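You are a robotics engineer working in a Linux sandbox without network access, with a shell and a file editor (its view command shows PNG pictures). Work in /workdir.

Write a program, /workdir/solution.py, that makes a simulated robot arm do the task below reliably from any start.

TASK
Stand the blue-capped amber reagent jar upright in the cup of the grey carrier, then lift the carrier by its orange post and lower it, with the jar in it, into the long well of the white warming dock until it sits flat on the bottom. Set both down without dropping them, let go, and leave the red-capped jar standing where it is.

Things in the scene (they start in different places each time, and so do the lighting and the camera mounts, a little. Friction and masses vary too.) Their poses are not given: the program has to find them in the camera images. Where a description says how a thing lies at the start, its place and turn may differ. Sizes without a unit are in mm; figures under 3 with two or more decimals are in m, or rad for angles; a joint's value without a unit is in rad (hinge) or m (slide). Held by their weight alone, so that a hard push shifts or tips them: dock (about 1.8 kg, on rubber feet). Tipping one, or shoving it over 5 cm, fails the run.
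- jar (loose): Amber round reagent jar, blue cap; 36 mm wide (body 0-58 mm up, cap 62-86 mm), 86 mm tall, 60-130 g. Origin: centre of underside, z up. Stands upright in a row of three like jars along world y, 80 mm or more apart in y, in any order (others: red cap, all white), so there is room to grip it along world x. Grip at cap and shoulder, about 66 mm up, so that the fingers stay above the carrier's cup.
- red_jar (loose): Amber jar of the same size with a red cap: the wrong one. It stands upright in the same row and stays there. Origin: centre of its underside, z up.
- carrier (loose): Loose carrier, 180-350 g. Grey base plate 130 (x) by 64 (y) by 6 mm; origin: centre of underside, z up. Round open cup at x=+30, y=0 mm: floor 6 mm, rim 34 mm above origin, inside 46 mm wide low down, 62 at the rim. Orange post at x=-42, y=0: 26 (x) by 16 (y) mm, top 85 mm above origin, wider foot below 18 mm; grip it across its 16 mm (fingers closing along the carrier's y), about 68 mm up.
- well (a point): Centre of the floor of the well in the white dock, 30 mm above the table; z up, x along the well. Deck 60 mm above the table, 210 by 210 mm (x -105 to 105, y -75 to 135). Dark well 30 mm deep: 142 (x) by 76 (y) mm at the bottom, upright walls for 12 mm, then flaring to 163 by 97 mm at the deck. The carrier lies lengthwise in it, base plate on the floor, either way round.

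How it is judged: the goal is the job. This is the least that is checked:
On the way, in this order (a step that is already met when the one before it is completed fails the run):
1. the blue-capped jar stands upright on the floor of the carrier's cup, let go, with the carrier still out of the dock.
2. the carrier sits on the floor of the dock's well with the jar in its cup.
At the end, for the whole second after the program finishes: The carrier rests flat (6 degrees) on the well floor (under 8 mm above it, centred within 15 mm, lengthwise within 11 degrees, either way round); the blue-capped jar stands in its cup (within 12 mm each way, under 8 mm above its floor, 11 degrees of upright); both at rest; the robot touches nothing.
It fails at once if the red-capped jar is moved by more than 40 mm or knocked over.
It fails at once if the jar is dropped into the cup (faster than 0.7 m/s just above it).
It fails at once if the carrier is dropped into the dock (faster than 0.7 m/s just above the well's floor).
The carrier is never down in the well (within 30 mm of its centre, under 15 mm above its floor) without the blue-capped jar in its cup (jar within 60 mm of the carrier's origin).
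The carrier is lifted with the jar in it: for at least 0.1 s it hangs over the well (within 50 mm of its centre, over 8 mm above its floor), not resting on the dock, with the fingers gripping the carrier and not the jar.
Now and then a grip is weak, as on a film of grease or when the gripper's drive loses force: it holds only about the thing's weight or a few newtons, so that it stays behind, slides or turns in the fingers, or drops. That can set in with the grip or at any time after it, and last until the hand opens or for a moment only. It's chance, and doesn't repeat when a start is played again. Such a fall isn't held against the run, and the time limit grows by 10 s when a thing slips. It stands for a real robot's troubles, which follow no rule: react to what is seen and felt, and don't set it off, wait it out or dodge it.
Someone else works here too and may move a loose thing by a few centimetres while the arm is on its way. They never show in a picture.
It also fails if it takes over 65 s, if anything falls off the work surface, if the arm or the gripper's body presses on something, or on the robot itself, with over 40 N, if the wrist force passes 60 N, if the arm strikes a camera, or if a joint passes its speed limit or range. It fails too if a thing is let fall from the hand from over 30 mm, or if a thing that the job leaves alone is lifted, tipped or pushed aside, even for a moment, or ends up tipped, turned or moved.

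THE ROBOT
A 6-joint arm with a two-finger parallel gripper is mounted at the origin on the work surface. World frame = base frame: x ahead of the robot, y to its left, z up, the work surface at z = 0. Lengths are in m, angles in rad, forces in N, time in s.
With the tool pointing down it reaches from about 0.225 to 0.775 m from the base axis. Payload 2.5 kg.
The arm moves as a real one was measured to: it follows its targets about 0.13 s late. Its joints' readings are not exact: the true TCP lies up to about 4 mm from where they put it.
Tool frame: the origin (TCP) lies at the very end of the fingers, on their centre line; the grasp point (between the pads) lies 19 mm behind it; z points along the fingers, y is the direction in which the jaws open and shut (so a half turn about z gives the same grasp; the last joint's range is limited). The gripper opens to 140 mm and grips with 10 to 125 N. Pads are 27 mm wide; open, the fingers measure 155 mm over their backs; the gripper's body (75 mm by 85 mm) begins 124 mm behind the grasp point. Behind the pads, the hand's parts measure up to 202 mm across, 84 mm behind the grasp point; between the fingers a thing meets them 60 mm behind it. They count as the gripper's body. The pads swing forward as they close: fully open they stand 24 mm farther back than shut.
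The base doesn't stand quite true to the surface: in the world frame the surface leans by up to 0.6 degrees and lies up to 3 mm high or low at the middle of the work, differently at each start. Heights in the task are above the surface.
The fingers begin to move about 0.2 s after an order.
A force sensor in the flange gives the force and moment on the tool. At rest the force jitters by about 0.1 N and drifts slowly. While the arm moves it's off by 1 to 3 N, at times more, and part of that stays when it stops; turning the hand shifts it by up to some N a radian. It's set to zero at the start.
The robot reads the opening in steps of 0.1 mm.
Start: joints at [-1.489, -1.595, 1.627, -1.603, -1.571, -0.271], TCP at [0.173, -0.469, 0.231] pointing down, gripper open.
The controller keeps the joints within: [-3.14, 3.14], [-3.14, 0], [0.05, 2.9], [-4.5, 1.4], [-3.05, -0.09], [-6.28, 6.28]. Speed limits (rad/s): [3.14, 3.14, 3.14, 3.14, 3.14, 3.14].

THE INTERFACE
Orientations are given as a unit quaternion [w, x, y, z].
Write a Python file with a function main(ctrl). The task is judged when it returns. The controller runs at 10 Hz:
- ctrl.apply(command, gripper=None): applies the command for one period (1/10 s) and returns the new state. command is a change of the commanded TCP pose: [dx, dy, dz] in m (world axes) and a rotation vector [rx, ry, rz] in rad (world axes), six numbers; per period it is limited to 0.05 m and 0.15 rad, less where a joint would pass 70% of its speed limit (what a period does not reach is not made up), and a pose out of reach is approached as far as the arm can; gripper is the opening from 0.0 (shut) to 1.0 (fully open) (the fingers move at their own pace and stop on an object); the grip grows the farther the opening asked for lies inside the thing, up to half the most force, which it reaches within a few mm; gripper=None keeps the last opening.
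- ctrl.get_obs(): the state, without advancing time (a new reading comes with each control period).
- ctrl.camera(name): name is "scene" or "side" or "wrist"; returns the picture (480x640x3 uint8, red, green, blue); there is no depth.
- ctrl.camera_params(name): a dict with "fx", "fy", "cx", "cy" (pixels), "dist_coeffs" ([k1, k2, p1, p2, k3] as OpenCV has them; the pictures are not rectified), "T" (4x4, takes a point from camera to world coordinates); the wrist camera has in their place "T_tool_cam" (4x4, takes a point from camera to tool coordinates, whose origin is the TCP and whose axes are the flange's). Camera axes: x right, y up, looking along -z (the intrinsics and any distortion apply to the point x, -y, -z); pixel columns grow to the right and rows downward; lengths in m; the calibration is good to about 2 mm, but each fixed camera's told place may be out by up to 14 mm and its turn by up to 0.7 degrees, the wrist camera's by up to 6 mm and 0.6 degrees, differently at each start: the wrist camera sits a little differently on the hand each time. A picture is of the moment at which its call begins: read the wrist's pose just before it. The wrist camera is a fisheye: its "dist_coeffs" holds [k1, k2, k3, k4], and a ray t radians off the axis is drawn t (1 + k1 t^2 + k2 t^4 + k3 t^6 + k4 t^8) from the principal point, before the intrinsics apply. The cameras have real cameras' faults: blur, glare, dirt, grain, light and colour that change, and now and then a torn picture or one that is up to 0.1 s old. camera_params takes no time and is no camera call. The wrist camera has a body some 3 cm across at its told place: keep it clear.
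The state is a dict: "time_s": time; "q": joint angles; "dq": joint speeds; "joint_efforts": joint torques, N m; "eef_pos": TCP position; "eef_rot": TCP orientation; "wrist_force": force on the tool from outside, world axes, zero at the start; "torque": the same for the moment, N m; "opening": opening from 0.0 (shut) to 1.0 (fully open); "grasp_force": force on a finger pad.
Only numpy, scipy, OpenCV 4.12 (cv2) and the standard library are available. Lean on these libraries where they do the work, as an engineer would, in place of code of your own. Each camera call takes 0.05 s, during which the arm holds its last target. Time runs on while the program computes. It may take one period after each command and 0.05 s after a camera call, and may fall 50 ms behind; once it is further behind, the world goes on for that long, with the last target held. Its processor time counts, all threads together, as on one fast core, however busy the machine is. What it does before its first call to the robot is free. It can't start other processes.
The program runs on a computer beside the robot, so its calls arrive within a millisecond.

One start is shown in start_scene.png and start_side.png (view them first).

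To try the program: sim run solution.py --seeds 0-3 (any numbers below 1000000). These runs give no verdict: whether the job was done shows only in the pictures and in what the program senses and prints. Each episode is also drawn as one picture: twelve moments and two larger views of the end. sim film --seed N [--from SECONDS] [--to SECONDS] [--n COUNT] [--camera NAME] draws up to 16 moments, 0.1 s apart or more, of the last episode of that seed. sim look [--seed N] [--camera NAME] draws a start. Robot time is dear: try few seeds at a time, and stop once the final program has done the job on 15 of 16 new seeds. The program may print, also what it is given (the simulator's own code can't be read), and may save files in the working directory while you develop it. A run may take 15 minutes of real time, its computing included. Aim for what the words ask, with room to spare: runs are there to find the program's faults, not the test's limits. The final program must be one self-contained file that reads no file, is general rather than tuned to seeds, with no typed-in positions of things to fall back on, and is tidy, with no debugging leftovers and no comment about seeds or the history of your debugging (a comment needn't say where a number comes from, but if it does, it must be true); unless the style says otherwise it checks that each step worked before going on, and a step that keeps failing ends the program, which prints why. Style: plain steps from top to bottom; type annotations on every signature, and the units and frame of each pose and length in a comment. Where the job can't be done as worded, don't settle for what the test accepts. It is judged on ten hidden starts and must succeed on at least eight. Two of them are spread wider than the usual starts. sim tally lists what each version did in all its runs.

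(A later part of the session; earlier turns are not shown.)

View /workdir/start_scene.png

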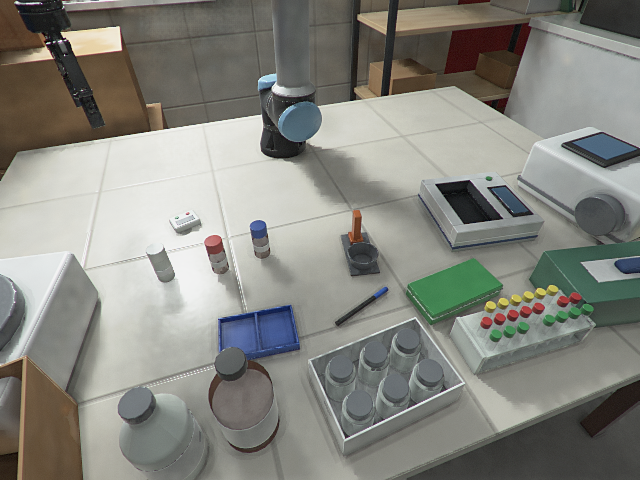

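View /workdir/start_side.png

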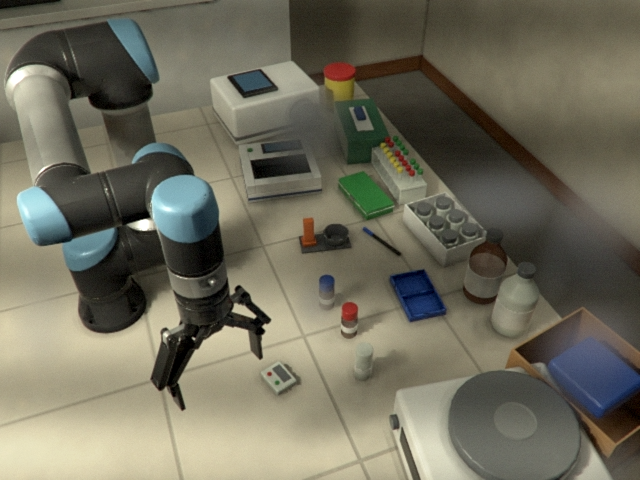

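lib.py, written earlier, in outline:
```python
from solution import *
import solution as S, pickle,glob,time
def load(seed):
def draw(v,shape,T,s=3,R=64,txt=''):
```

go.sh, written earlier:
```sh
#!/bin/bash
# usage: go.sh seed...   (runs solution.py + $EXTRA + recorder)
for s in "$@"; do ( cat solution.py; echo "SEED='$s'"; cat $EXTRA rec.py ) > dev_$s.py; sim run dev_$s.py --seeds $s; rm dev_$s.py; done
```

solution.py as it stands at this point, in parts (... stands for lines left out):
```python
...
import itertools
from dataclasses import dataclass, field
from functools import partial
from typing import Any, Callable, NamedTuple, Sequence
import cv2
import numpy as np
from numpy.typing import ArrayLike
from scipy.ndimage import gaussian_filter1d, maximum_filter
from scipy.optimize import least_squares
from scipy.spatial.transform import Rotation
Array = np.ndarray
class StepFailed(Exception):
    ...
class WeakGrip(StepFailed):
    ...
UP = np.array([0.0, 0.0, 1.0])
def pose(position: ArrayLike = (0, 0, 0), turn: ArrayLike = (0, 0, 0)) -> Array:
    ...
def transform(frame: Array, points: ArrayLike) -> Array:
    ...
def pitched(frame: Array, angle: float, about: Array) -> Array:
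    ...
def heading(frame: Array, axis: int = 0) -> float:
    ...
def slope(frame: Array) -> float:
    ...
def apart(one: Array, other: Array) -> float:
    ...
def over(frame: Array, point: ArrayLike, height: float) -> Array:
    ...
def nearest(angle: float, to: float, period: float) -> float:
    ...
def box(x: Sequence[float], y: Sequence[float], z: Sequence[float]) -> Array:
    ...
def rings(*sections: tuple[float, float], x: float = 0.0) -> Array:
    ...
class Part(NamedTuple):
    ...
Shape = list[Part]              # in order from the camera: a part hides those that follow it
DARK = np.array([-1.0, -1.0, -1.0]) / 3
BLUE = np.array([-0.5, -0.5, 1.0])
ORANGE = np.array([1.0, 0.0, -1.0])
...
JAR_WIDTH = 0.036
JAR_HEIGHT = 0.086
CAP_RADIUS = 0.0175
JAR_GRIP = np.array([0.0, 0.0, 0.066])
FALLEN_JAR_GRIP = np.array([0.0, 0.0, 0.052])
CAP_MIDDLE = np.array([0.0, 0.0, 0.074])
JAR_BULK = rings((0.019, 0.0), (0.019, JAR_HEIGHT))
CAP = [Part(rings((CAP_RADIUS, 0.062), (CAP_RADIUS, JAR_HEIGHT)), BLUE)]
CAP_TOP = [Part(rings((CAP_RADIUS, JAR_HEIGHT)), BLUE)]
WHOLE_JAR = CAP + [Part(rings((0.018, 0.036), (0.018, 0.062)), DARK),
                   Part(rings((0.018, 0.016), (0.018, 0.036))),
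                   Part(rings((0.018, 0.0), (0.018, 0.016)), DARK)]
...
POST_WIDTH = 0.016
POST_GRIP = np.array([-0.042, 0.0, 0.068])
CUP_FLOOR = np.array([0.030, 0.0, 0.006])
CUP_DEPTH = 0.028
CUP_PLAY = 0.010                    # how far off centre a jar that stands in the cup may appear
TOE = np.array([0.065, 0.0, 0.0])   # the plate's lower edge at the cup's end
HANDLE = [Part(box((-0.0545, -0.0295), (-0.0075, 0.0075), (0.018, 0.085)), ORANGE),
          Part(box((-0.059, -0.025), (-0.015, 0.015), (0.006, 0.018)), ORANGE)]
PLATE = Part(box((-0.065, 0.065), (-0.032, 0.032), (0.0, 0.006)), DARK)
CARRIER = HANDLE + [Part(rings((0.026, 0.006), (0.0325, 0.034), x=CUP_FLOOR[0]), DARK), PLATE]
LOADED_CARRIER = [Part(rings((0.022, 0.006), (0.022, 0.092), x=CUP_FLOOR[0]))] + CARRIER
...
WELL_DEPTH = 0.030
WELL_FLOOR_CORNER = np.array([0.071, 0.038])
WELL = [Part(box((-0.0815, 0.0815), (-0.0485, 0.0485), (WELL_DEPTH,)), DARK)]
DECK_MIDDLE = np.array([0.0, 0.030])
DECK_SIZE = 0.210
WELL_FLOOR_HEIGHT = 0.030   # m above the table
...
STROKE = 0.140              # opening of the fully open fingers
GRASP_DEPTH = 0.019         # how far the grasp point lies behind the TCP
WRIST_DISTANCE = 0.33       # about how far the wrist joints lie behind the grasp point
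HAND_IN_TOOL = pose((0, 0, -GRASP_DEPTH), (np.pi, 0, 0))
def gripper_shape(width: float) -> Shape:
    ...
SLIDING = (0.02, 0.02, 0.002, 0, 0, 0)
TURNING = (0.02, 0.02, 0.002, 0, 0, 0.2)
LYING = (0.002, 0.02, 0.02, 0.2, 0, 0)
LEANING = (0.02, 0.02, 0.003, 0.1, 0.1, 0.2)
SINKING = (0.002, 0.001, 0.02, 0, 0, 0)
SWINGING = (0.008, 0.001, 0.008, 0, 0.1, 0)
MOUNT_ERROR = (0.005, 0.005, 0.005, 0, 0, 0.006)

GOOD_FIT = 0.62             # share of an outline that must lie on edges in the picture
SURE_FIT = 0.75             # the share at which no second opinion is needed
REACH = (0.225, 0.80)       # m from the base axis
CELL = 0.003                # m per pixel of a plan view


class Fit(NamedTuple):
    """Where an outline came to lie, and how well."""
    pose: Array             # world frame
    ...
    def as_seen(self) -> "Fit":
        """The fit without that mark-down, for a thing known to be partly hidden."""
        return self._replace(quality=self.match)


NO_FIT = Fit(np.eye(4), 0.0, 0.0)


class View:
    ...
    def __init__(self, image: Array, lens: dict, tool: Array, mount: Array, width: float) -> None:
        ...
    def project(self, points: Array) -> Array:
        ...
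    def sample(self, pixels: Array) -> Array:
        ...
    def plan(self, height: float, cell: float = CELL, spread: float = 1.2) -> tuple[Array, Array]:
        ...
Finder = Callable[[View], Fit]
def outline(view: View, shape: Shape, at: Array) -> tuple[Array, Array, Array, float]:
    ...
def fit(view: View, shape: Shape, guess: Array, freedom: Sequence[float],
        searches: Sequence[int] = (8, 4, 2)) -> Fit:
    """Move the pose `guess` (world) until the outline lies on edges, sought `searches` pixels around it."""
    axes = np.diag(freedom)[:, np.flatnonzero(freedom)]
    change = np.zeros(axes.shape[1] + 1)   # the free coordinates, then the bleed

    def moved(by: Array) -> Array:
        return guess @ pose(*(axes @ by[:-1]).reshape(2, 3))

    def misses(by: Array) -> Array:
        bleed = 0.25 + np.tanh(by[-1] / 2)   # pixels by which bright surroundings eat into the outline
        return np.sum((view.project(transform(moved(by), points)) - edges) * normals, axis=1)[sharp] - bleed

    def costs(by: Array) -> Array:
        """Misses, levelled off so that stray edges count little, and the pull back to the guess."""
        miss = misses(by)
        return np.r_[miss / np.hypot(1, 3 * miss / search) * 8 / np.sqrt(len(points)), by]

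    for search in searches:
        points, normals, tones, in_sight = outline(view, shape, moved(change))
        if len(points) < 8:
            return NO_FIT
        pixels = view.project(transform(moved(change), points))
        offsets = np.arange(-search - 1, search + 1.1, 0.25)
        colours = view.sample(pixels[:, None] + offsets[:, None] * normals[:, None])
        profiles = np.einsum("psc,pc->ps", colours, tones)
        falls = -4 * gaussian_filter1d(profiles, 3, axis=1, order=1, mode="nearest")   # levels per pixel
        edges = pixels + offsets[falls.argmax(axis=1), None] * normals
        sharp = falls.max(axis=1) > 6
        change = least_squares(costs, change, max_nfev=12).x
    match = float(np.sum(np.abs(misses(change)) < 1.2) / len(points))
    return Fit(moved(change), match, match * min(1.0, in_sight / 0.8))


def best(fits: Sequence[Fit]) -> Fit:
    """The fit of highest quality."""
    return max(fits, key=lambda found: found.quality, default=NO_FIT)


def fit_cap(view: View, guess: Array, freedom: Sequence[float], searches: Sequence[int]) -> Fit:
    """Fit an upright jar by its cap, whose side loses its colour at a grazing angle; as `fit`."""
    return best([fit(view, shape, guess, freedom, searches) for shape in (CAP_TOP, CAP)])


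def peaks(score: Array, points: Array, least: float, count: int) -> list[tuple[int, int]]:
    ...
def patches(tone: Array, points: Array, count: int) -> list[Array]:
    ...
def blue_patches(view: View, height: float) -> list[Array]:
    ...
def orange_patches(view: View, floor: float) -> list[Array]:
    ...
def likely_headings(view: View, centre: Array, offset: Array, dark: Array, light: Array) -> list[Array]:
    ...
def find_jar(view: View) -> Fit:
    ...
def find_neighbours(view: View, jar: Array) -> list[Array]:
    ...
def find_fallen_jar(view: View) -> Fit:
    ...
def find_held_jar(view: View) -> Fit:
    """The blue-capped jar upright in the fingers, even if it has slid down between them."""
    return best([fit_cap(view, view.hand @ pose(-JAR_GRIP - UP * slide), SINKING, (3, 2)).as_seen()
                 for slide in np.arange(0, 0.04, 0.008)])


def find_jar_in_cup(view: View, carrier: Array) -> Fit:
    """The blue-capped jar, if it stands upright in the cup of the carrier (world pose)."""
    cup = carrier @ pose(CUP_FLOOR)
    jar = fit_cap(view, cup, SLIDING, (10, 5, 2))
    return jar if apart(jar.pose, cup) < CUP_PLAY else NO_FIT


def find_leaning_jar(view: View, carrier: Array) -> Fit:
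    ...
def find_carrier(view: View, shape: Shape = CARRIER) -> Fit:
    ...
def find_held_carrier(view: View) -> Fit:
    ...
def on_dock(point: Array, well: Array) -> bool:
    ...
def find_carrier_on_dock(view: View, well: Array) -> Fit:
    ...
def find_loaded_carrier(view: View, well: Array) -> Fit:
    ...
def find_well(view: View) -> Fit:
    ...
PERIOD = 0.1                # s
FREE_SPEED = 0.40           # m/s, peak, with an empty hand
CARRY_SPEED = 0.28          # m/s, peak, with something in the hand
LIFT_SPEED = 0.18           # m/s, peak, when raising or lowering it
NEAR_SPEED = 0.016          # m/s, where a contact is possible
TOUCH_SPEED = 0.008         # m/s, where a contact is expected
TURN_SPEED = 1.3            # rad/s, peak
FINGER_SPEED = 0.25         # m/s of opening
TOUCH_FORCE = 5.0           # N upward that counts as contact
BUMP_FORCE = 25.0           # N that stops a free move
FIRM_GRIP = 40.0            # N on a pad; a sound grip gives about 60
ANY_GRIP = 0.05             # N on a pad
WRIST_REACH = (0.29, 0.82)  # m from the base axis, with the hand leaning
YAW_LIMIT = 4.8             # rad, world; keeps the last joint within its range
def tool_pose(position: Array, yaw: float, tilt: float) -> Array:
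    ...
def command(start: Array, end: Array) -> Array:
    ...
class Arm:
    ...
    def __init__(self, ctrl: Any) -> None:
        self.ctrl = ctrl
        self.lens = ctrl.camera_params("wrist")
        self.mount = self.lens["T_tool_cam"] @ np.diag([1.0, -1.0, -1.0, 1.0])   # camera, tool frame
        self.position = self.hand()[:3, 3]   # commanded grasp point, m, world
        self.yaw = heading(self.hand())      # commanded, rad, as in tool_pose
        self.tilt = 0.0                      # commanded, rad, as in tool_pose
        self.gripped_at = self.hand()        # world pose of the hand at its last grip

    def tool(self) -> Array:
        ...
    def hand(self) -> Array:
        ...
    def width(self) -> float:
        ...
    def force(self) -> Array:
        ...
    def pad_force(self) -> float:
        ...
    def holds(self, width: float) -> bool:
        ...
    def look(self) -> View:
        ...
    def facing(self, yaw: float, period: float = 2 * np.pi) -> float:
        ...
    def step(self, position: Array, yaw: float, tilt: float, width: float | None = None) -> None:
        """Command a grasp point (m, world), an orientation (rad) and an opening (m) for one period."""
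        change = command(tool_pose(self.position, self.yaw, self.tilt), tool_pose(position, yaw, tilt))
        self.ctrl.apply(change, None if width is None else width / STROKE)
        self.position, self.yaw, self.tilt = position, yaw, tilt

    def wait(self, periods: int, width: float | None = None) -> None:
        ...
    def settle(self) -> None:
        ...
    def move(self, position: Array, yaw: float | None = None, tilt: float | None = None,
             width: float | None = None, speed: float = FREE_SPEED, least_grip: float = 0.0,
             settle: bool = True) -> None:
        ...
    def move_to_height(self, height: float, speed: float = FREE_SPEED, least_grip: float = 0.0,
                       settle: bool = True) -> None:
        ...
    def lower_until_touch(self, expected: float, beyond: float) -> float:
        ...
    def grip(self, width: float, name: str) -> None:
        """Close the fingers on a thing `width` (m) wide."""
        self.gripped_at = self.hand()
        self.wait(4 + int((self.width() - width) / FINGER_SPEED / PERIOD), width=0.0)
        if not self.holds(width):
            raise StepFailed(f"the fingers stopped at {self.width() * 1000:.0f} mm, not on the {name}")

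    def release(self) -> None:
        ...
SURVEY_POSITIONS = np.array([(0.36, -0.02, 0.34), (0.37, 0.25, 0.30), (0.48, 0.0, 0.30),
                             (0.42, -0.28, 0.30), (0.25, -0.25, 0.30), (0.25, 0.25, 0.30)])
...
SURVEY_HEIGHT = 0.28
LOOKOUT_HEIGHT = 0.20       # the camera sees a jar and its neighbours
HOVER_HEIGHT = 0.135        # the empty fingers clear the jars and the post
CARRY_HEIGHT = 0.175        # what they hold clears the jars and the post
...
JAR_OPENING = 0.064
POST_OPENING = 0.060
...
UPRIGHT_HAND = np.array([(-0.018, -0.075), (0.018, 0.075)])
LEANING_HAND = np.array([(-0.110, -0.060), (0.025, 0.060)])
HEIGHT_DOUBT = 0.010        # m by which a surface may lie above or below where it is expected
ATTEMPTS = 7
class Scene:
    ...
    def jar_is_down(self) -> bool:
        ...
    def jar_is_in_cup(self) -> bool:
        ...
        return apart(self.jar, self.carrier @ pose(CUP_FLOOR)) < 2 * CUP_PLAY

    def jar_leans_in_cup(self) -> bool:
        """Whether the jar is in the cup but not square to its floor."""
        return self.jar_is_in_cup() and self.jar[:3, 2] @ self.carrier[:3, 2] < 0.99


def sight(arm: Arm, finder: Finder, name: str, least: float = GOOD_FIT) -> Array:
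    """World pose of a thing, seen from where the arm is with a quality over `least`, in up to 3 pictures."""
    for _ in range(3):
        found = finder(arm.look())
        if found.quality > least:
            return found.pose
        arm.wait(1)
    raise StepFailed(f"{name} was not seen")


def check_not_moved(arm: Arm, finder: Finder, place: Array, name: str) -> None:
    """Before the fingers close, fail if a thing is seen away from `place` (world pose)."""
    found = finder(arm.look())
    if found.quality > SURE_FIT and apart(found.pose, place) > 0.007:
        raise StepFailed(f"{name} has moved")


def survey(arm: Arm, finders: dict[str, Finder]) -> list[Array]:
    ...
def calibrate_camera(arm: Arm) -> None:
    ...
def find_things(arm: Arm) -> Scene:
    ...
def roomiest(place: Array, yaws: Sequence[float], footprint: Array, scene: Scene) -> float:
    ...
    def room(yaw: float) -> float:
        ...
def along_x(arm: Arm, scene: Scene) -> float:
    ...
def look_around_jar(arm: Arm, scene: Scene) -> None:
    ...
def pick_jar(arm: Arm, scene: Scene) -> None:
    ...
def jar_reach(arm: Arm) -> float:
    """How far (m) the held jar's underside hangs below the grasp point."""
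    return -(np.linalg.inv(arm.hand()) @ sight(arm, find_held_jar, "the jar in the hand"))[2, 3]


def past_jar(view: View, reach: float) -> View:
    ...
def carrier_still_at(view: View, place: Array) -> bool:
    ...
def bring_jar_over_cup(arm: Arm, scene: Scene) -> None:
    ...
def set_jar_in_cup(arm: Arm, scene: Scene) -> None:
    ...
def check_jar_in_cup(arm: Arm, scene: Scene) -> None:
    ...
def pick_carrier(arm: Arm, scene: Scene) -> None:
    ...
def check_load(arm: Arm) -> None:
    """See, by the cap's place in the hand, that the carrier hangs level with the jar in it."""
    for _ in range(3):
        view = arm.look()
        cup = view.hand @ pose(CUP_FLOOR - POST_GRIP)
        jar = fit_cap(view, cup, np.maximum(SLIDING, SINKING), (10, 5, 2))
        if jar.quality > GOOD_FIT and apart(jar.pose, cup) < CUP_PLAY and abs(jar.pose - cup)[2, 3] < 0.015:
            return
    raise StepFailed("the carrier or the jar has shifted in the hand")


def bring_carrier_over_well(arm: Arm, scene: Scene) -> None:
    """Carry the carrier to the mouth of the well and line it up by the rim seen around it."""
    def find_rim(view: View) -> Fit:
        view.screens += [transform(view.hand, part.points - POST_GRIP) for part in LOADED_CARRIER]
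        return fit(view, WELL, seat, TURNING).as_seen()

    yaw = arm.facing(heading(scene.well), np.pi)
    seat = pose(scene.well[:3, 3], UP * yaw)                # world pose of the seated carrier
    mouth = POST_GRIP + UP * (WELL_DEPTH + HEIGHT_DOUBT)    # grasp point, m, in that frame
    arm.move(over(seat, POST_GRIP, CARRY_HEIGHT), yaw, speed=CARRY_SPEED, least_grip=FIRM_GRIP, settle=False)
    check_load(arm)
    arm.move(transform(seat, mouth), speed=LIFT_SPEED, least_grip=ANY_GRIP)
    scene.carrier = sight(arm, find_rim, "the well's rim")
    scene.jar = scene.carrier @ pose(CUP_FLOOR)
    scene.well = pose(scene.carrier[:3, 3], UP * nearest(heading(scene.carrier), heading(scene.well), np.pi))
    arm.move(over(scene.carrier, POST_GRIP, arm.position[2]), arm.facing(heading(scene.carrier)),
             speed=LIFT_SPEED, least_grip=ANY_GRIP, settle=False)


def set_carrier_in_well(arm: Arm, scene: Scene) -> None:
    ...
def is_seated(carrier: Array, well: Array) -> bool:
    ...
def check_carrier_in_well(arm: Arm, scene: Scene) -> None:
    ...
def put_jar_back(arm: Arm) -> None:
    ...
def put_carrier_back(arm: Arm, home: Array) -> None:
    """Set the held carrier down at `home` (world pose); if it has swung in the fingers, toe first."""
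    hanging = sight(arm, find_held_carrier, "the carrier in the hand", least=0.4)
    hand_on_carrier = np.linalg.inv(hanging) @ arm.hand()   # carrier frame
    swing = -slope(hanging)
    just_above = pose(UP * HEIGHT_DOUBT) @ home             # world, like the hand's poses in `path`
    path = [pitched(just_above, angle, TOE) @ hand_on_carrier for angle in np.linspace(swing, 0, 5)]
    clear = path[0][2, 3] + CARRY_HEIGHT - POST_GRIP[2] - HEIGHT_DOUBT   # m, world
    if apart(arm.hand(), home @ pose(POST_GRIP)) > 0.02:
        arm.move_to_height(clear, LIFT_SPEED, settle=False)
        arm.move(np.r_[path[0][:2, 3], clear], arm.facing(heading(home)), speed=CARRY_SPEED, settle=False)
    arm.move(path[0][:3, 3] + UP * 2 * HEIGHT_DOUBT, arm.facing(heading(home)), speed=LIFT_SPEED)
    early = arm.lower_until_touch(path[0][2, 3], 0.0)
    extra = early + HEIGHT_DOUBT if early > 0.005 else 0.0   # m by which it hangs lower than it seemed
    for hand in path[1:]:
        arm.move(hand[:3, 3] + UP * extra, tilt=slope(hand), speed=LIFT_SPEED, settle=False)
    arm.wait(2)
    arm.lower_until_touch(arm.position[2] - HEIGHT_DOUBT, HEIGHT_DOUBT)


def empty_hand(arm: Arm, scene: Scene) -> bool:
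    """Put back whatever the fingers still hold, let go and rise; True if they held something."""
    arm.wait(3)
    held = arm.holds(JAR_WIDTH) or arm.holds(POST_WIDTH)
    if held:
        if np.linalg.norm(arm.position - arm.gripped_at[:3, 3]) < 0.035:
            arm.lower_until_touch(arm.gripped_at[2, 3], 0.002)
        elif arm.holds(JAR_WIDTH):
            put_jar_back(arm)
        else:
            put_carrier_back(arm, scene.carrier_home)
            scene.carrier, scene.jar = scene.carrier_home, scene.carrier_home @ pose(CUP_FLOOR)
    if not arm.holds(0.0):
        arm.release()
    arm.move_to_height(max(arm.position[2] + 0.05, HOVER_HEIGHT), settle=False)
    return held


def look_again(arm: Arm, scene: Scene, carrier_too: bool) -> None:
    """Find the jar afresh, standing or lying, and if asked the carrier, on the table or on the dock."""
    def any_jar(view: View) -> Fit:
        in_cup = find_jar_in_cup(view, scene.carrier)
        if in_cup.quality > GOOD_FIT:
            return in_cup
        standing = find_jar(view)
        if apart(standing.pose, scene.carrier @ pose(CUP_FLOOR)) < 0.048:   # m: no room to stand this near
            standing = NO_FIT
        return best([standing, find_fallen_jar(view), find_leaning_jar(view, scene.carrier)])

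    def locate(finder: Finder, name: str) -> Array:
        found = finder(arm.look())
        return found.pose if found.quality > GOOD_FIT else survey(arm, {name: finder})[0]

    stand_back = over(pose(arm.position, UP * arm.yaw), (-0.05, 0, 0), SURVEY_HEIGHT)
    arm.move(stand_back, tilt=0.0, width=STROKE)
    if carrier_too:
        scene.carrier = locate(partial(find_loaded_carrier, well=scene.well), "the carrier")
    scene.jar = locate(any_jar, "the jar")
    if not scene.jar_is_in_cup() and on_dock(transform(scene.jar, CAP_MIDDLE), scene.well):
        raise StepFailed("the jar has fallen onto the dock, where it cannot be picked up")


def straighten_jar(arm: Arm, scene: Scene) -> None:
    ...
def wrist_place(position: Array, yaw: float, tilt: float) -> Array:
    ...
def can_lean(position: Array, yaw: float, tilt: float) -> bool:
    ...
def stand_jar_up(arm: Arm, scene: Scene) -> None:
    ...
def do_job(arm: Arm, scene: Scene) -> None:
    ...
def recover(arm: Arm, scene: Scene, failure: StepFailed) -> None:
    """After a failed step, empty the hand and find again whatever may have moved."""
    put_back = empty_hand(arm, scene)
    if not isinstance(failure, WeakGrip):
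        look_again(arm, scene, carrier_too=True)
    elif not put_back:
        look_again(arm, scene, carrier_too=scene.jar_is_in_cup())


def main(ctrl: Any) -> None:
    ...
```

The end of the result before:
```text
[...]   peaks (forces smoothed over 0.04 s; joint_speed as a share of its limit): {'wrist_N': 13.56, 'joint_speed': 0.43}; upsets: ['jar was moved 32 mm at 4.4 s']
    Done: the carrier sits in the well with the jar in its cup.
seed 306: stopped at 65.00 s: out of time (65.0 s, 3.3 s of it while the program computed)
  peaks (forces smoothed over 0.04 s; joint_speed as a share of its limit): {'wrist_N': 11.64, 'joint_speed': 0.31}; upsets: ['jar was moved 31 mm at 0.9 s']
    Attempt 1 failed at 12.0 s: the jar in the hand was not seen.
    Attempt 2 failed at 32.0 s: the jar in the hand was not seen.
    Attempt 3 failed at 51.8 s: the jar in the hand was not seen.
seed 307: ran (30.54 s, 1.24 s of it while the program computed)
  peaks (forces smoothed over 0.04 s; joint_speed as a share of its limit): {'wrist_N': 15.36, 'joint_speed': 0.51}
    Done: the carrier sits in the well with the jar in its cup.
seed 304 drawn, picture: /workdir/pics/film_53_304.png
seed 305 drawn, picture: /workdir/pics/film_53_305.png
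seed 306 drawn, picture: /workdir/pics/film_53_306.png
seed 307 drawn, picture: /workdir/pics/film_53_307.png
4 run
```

```bash
cd /workdir; cp solution.py v2.py; printf 'ATTEMPTS=1\ndef recover(*a): pass\n' > ft.py; EXTRA=ft.py ./go.sh 306; python3 - <<'E'
from lib import *
V=load(306);I=[]
for v in V[-5:]:
    f=find_held_jar(v);print(v.t,f.match,(np.linalg.inv(v.hand)@f.pose)[:3,3]*1e3);I.append(draw(v,CAP,v.hand@pose(-JAR_GRIP),5,64))
I.append(cv2.copyMakeBorder(V[-1].image[...,::-1].astype(np.uint8),0,160,0,0,0))
sheet(I,3)
E
```

View /workdir/z.png

```text
seed 306: ran (13.42 s, 0.88 s of it while the program computed)
  peaks (forces smoothed over 0.04 s; joint_speed as a share of its limit): {'wrist_N': 6.2, 'joint_speed': 0.31}; upsets: ['jar was moved 31 mm at 0.9 s']
  printed:
    Attempt 1 failed at 12.1 s: the jar in the hand was not seen.
    Stopped: all 1 attempts failed.
seed 306 drawn, picture: /workdir/pics/film_54_306.png
1 run
6.6333 0.3617021276595745 [   1.1   -0.1 -110.1]
7.7583 0.6153846153846154 [  0.5   0.5 -65.5]
11.675 0.4583333333333333 [  0.   -0.1 -65.9]
11.825 0.4583333333333333 [  0.1  -0.1 -65.9]
11.975 0.4583333333333333 [  0.1  -0.2 -65.9]
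```

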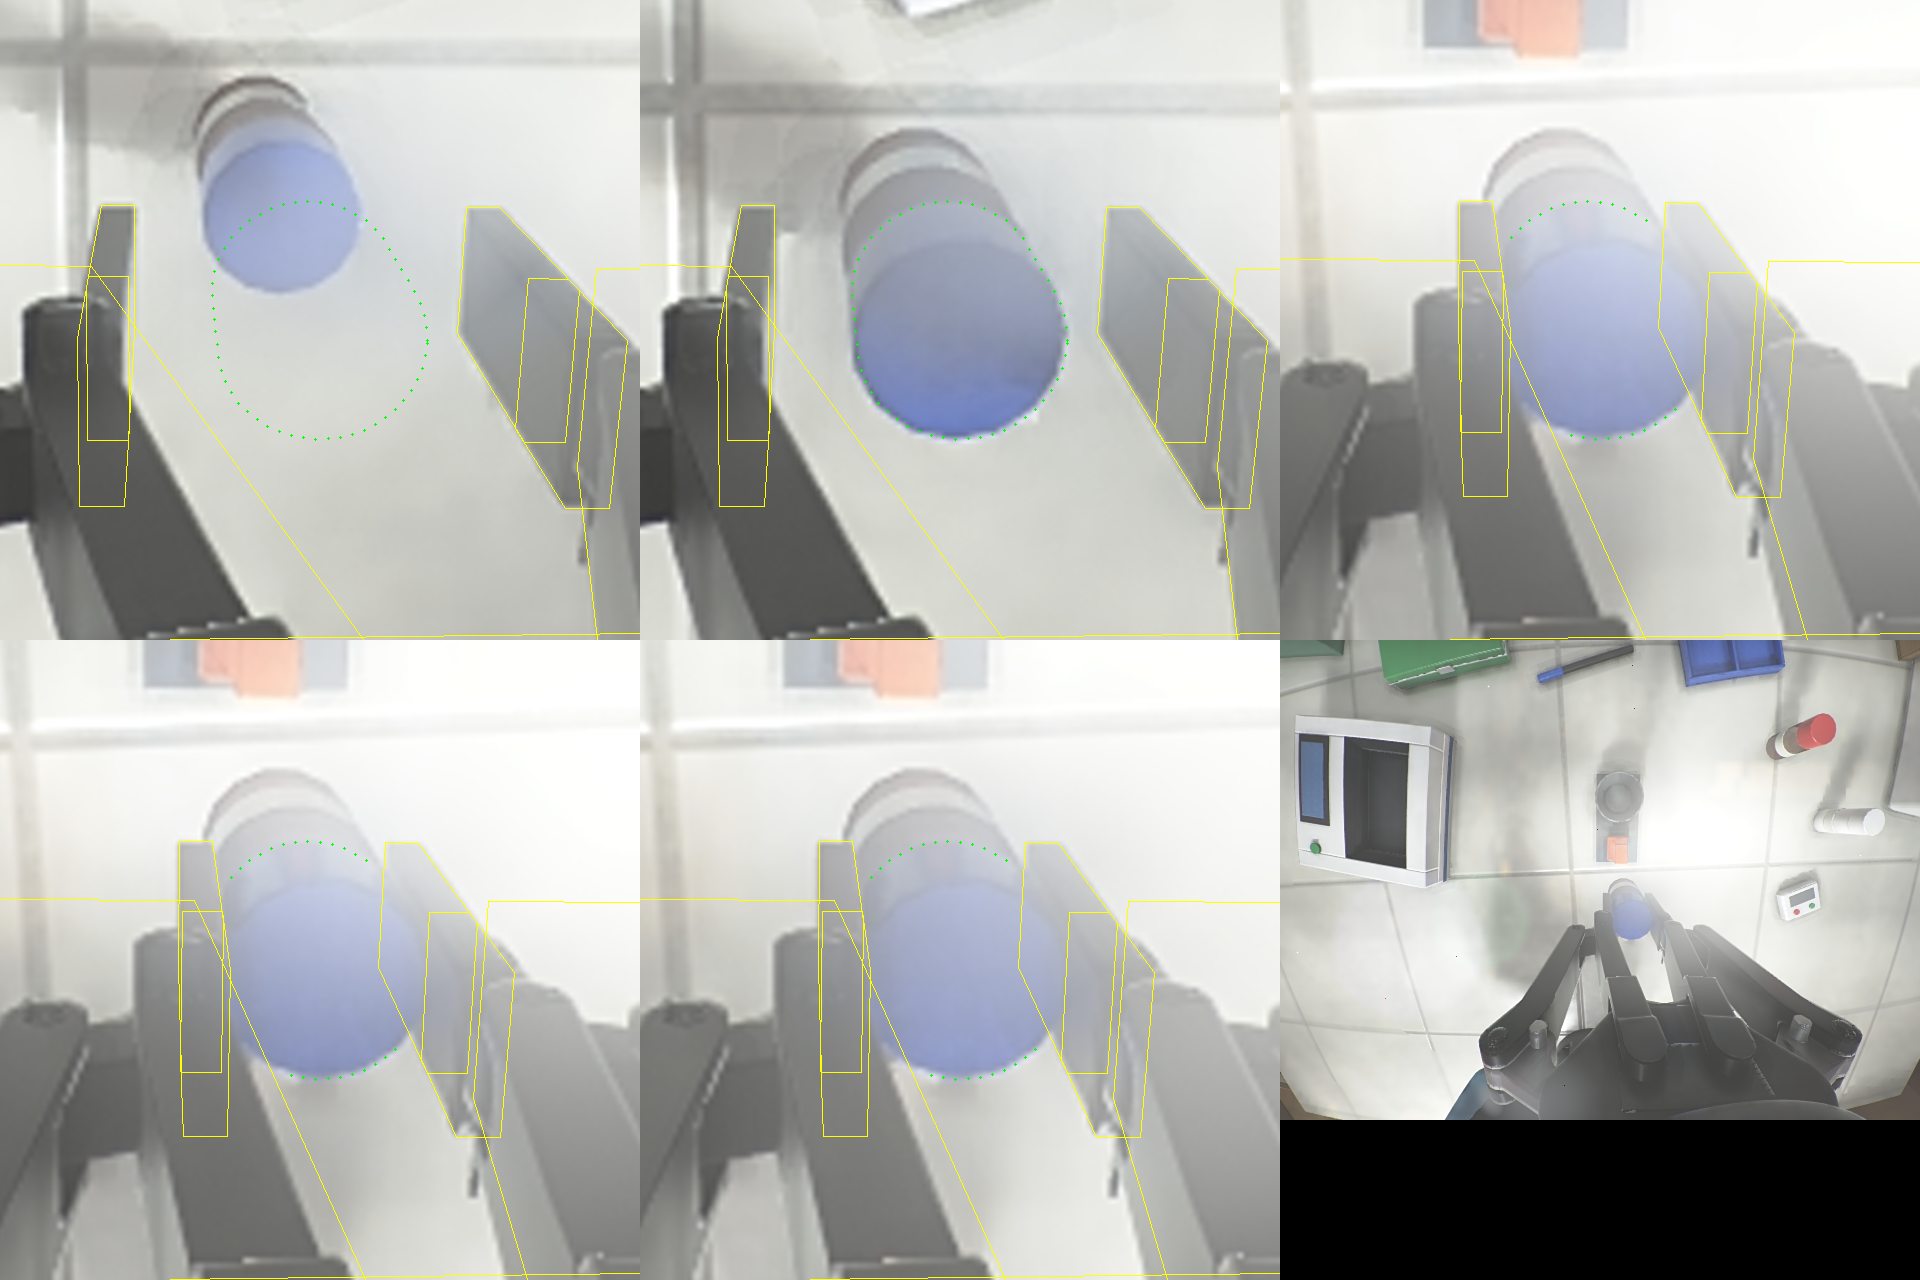

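```bash
cd /workdir; python3 - <<'E'
s=open('solution.py').read()
def R(a,b):
    global s
    assert s.count(a)==1,(s.count(a),a)
    s=s.replace(a,b)
R("        sharp = falls.max(axis=1) > 6\n","""        strength = falls.max(axis=1)
        sharp = strength > np.clip(0.15 * np.percentile(strength, 80), 1.5, 6)   # glare weakens all edges
""")
R('''        self.gripped_at = self.hand()        # world pose of the hand at its last grip
''','''        self.gripped_at = self.hand()        # world pose of the hand at its last grip
        self.stayed_firm = False             # whether that grip has been firm ever since
''')
R('''        self.position, self.yaw, self.tilt = position, yaw, tilt
''','''        self.position, self.yaw, self.tilt = position, yaw, tilt
        self.stayed_firm = self.stayed_firm and self.pad_force() > FIRM_GRIP
''')
R('''mm, not on the {name}")
''','''mm, not on the {name}")
        self.stayed_firm = True
''')
a=s.index("def sight(");b=s.index("def check_not_moved")
s=s[:a]+'''def glimpse(arm: Arm, finder: Finder) -> Fit:
    """What `finder` makes of a picture; a second one is taken if that is poor."""
    found = finder(arm.look())
    return found if found.quality > GOOD_FIT else best([found, finder(arm.look())])


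def sight(arm: Arm, finder: Finder, name: str, least: float = GOOD_FIT) -> Array:
    """World pose of a thing below the hand, seen with a quality over `least`.

    The hand steps up and aside if need be, to get the thing out of glare or from behind dirt.
    """
    start = arm.hand()
    for aside in (None, (-0.04, 0.05, 0.04), (-0.04, -0.05, 0.04)):   # m, hand frame
        if aside is not None:
            arm.move(transform(start, aside), speed=CARRY_SPEED)
        found = glimpse(arm, finder)
        if found.quality > least:
            return found.pose
    raise StepFailed(f"{name} was not seen")


def place_in_hand(arm: Arm, finder: Finder, as_gripped: Array, name: str) -> Array:
    """Pose (hand frame) of a held thing; `as_gripped` if the picture is poor but the grip never weakened."""
    found = glimpse(arm, lambda view: finder(view).relative_to(view.hand))
    if found.quality < SURE_FIT and arm.stayed_firm:
        return as_gripped
    if found.quality < 0.4:
        raise StepFailed(f"{name} was not seen after the grip weakened")
    return found.pose


'''+s[b:]
R('''        return self._replace(quality=self.match)
''','''        return self._replace(quality=self.match)

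    def relative_to(self, frame: Array) -> "Fit":
        """The fit with its pose expressed in `frame` (a world pose)."""
        return self._replace(pose=np.linalg.inv(frame) @ self.pose)
''')
R('''-(np.linalg.inv(arm.hand()) @ sight(arm, find_held_jar, "the jar in the hand"))[2, 3]''','''-place_in_hand(arm, find_held_jar, pose(-JAR_GRIP), "the jar")[2, 3]''')
a=s.index("    for _ in range(3):\n        view = arm.look()\n        cup = view.hand");b=s.index("def bring_carrier_over_well")
s=s[:a]+'''    def find_cap(view: View) -> Fit:
        return fit_cap(view, view.hand @ cup, np.maximum(SLIDING, SINKING), (10, 5, 2))

    cup = pose(CUP_FLOOR - POST_GRIP)   # hand frame
    jar = place_in_hand(arm, find_cap, cup, "the jar in the cup")
    if apart(jar, cup) > CUP_PLAY or abs(jar - cup)[2, 3] > 0.018:
        raise StepFailed("the carrier or the jar has shifted in the hand")


'''+s[b:]
R('''    scene.carrier = sight(arm, find_rim, "the well's rim")
''','''    rim = glimpse(arm, find_rim)
    scene.carrier = rim.pose if rim.quality > GOOD_FIT else seat
''')
R("line it up by the rim seen around it.","line it up by the rim, if that shows around it.")
R('''    hanging = sight(arm, find_held_carrier, "the carrier in the hand", least=0.4)
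    hand_on_carrier = np.linalg.inv(hanging) @ arm.hand()   # carrier frame
    swing = -slope(hanging)
    just_above = pose(UP * HEIGHT_DOUBT) @ home             # world''','''    hanging = place_in_hand(arm, find_held_carrier, pose(-POST_GRIP), "the carrier")
    hand_on_carrier = np.linalg.inv(hanging)      # carrier frame
    swing = -slope(arm.hand() @ hanging)
    just_above = pose(UP * HEIGHT_DOUBT) @ home   # world''')
open('solution.py','w').write(s)
E
python3 t5.py | cut -c1-260;  python3 - <<'E'
from lib import *
print([round(find_held_jar(v).match,2) for v in load(306)[-3:]])
# false positives: best score of anything that is not the real thing
for s in (189,241,235,120,143,177,160,306,101,139):
    V=load(s);v=[v for v in V if v.tool[2,3]>.31][0];J=find_jar(v).pose
    fj=[f.quality for p in blue_patches(v,.074) for f in [fit_cap(v,pose(p-CAP_MIDDLE),SLIDING,(5,3,2))] if apart(f.pose,J)>.02]
    print(s,[round(f(v).quality,2) for f in (find_jar,find_carrier,find_well)],'false jar',round(max(fj),2))
E
./go.sh 306 | grep -v -E "^1 run|printed"; . f.sh; f 139 "(.016,14,.0158,999)"
```

```text
1 cal 1.00 jar 1.00 still 1.00 0.1 lying 0.61 reach 64.8 1.00 reach 64.7 1.00 car 0.88 (0.93 0.4 x0.59) (0.91 1.0 x0.58) car 0.96 1.00 still 0.92 0.7 load 1.00 [-1.4  0.4  3.3] seat 1.00 1.1 1.2 dock 1.00 [-0.9  0.7 -0.3] survey [1.0, 1.0]
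2 cal 1.00 jar 0.95 still 1.00 0.5 lying 0.59 reach 65.0 1.00 reach 64.5 1.00 car 0.94 (0.93 0.4 x0.70) (0.92 0.3 x0.67) car 1.00 1.00 still 0.98 0.9 load 1.00 [-1.7  0.2  3.8] seat 1.00 2.2 0.7 dock 1.00 [-2.1 -0.6 -0.2] survey [1.0, 1.0]
3 cal 1.00 jar 0.97 still 1.00 0.6 lying 0.83 reach 67.9 1.00 reach 67.7 1.00 car 0.94 (1.00 0.5 x0.67) (0.94 1.2 x0.62) car 0.94 1.00 still 0.85 1.1 load 0.98 [-1.6  1.8  0.5] seat 0.94 1.6 0.6 dock 0.94 [-1.3  1.   0.2] survey [1.0, 1.0]
4 cal 1.00 jar 1.00 still 1.00 0.7 lying 0.50 reach 62.3 0.92 reach 62.5 1.00 car 0.91 (1.00 2.0 x0.95) (0.94 1.8 x0.83) car 0.97 1.00 still 0.95 0.2 load 1.00 [-1.3 -0.2  5.4] seat 1.00 1.9 0.3 dock 1.00 [ 1.8 -0.6  0.1] survey [0.97, 1.0]
5 cal 0.98 jar 1.00 still 1.00 0.6 lying 0.73 reach 174.0 0.00 reach 65.6 0.09 car 0.84 (0.86 1.1 x0.46) (0.85 1.1 x0.38) car 0.83 0.00 still 0.95 0.6 load 0.15 [  1.2 -21.8  91.6] seat 0.06 1.6 -0.0 dock 0.00 [-418.6 -223.5  -30.5] survey [1.0, 0.52]
6 cal 0.95 jar 1.00 still 1.00 0.2 lying 0.59 reach 60.7 0.92 reach 61.1 0.96 car 0.94 (0.90 1.3 x0.68) (0.92 1.3 x0.51) car 0.95 1.00 still 0.92 0.4 load 0.98 [-0.  -1.2  3.9] seat 1.00 3.0 0.4 dock 1.00 [ 2.9 -1.   0.1] survey [1.0, 0.72]
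7 cal 0.98 jar 1.00 still 1.00 0.9 lying 0.47 reach 65.7 1.00 reach 69.4 1.00 car 0.93 (1.00 0.8 x0.55) (0.90 0.9 x0.48) car 0.86 1.00 still 0.92 1.6 load 1.00 [-0.7  1.1  3.7] seat 0.97 0.6 1.8 dock 0.97 [-0.5  0.1 -0.2] survey [1.0, 0.59]
8 cal 1.00 jar 0.93 still 1.00 0.4 lying 0.57 reach 68.8 1.00 reach 69.8 1.00 car 0.80 (0.85 0.6 x0.63) (0.75 5.0 x0.63) car 0.83 1.00 still 0.90 0.7 load 1.00 [-1.1 -1.   2.2] seat 1.00 0.5 0.6 dock 1.00 [-0.4 -0.4 -0.1] survey [1.0, 1.0]
9 cal 1.00 jar 0.91 still 0.95 0.6 lying 0.50 reach 63.7 1.00 reach 64.1 1.00 car 0.91 (0.86 1.1 x0.46) (0.84 0.9 x0.54) car 0.94 1.00 still 0.93 0.5 load 1.00 [-0.4  0.9  1.3] seat 1.00 1.0 0.7 dock 1.00 [-0.9  0.3 -0.1] survey [0.93, 0.5]
10 cal 1.00 jar 1.00 still 1.00 0.6 lying 0.80 reach 64.3 1.00 reach 64.0 1.00 car 0.98 (1.00 1.0 x0.63) (0.86 1.4 x0.62) car 1.00 1.00 still 0.76 2.1 load 1.00 [0.1 0.7 4.7] seat 0.92 1.8 0.6 dock 0.92 [-1.7  0.7 -0.2] survey [0.93, 1.0]
11 cal 1.00 jar 1.00 still 1.00 1.2 lying 0.54 reach 70.0 1.00 reach 69.8 1.00 car 0.96 (1.00 0.6 x0.67) (0.87 0.8 x0.67) car 0.93 1.00 still 0.80 0.7 load 1.00 [-1.2  0.6 -2.6] seat 1.00 1.2 0.4 dock 1.00 [ 0.2  1.2 -0.4] survey [1.0, 0.97]
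[1.0, 1.0, 1.0]
189 [1.0, 0.85, 0.99] false jar 0.7
241 [1.0, 0.99, 1.0] false jar 0.57
235 [1.0, 0.8, 1.0] false jar 0.62
120 [1.0, 0.93, 1.0] false jar 0.52
143 [1.0, 0.91, 1.0] false jar 0.66
177 [1.0, 0.85, 0.99] false jar 0.57
160 [1.0, 0.78, 0.84] false jar 0.65
306 [0.96, 0.96, 1.0] false jar 0.67
101 [1.0, 0.98, 0.99] false jar 0.55
139 [0.93, 0.84, 1.0] false jar 0.57
seed 306: ran (29.8 s, 1.2 s of it while the program computed)
  peaks (forces smoothed over 0.04 s; joint_speed as a share of its limit): {'wrist_N': 14.23, 'joint_speed': 0.31}; upsets: ['jar was moved 31 mm at 0.9 s']
    Done: the carrier sits in the well with the jar in its cup.
seed 306 drawn, picture: /workdir/pics/film_55_306.png
seed 139: stopped at 65.00 s: out of time (65.0 s, 3.09 s of it while the program computed)
  peaks (forces smoothed over 0.04 s; joint_speed as a share of its limit): {'wrist_N': 18.3, 'joint_speed': 0.47}
  printed:
    Attempt 1 failed at 21.4 s: the grip fell to 5 N.
    Attempt 2 failed at 34.2 s: the jar in the cup was not seen.
seed 139 drawn, picture: /workdir/pics/film_56_139.png
139 8.5s:62N w33.7 z47 | 16.6s:0N w56.1 z54 | 19.7s:62N w14.2 z50 | 21.4s:5N w15.8 z156 | 29.7s:0N w38.2 z64 | 44.0s:7N w64.1 z10 | 44.2s:2N w64.0 z11 | 44.7s:62N w32.4 z15 | 51.8s:0N w54.7 z40 | 56.5s:62N w33.7 z47 | 64.4s:0N w56.1 z54
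```

```bash
cd /workdir; python3 - <<'E'
s=open('solution.py').read()
def R(a,b):
    global s
    assert s.count(a)==1,(s.count(a),a)
    s=s.replace(a,b)
R("""        strength = falls.max(axis=1)
        sharp = strength > np.clip(0.15 * np.percentile(strength, 80), 1.5, 6)   # glare weakens all edges
""","        sharp = falls.max(axis=1) > least_edge\n")
R('''        searches: Sequence[int] = (8, 4, 2)) -> Fit:''','''        searches: Sequence[int] = (8, 4, 2), least_edge: float = CLEAR_EDGE) -> Fit:''')
R('''freedom: Sequence[float], searches: Sequence[int]) -> Fit:''','''freedom: Sequence[float], searches: Sequence[int],
            least_edge: float = CLEAR_EDGE) -> Fit:''')
R("guess, freedom, searches) for shape","guess, freedom, searches, least_edge) for shape")
R("SINKING, (3, 2)).as_seen()","SINKING, (3, 2), FAINT_EDGE).as_seen()")
R("jar = fit_cap(view, cup, SLIDING, (10, 5, 2))","jar = fit_cap(view, cup, SLIDING, (10, 5, 2), FAINT_EDGE)")
R("REACH = (0.225, 0.80) ","CLEAR_EDGE = 5.5            # levels per pixel that count as an edge\nFAINT_EDGE = 2.5            # the same where the cap's place is already known, so that glare matters less\nREACH = (0.225, 0.80) ")
a=s.index("def empty_hand");b=s.index("def look_again")
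s=s[:a]+'''def empty_hand(arm: Arm, scene: Scene) -> bool:
    """Put back whatever the fingers still hold, let go and rise; True if nothing can have fallen."""
    arm.wait(3)
    has_jar, has_carrier = arm.holds(JAR_WIDTH), arm.holds(POST_WIDTH)
    barely_lifted = np.linalg.norm(arm.position - arm.gripped_at[:3, 3]) < 0.035
    if (has_jar or has_carrier) and barely_lifted:
        arm.lower_until_touch(arm.gripped_at[2, 3], 0.002)
    elif has_jar:
        put_jar_back(arm)
    elif has_carrier:
        put_carrier_back(arm, scene.carrier_home)
    if not arm.holds(0.0):
        arm.release()
    arm.move_to_height(max(arm.position[2] + 0.05, HOVER_HEIGHT), settle=False)
    return has_jar or (has_carrier and barely_lifted)


'''+s[b:]
R("    put_back = empty_hand","    nothing_fell = empty_hand");R("elif not put_back:","elif not nothing_fell:")
open('solution.py','w').write(s)
E
python3 - <<'E'
from lib import *
print([round(find_held_jar(v).match,2) for v in load(306) if 11<v.t<16])
for s in (189,241,235,120,143,177,160,306,101,139):
    V=load(s);v=[v for v in V if v.tool[2,3]>.31][0];J=find_jar(v).pose
    fj=[f.quality for p in blue_patches(v,.074) for f in [fit_cap(v,pose(p-CAP_MIDDLE),SLIDING,(5,3,2))] if apart(f.pose,J)>.02]
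    print(s,[round(f(v).quality,2) for f in (find_jar,find_carrier,find_well)],'false jar',round(max(fj),2))
E
awk 'length>112' solution.py; . f.sh; f 139 "(.016,14,.0158,999)"; f 164 "(.036,16,.045,3)"
```

```text
[1.0, 1.0, 1.0, 1.0, 1.0]
189 [1.0, 0.85, 0.99] false jar 0.52
241 [1.0, 0.99, 1.0] false jar 0.52
235 [1.0, 0.79, 1.0] false jar 0.57
120 [1.0, 0.93, 1.0] false jar 0.52
143 [1.0, 0.91, 1.0] false jar 0.65
177 [1.0, 0.85, 0.99] false jar 0.53
160 [1.0, 0.78, 0.84] false jar 0.62
306 [0.96, 0.96, 1.0] false jar 0.48
101 [1.0, 0.98, 0.99] false jar 0.55
139 [0.93, 0.84, 1.0] false jar 0.57
seed 139: stopped at 65.00 s: out of time (65.0 s, 4.47 s of it while the program computed)
  peaks (forces smoothed over 0.04 s; joint_speed as a share of its limit): {'wrist_N': 18.42, 'joint_speed': 0.47}
  printed:
    Attempt 1 failed at 21.5 s: the grip fell to 5 N.
    Attempt 2 failed at 39.6 s: the jar was not seen.
seed 139 drawn, picture: /workdir/pics/film_57_139.png
139 8.4s:62N w33.7 z47 | 16.8s:0N w56.1 z54 | 19.8s:62N w14.2 z50 | 21.5s:5N w15.8 z156 | 29.9s:0N w38.2 z64 | 49.8s:7N w64.1 z10 | 50.0s:2N w64.0 z11 | 50.5s:62N w32.4 z15 | 57.7s:0N w54.7 z42
seed 164: ran (51.13 s, 2.13 s of it while the program computed)
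  peaks (forces smoothed over 0.04 s; joint_speed as a share of its limit): {'wrist_N': 16.38, 'joint_speed': 0.54}
  printed:
    Attempt 1 failed at 10.6 s: the grip fell to 0 N.
    Done: the carrier sits in the well with the jar in its cup.
seed 164 drawn, picture: /workdir/pics/film_58_164.png
164 8.7s:62N w33.7 z48 | 10.6s:0N w44.9 z156 | 17.7s:8N w64.1 z6 | 17.8s:0N w64.0 z7 | 18.3s:62N w32.3 z12 | 24.2s:0N w54.6 z46 | 29.4s:62N w33.7 z48 | 37.5s:0N w56.1 z53 | 40.5s:63N w14.2 z50 | 48.6s:0N w36.6 z80
```

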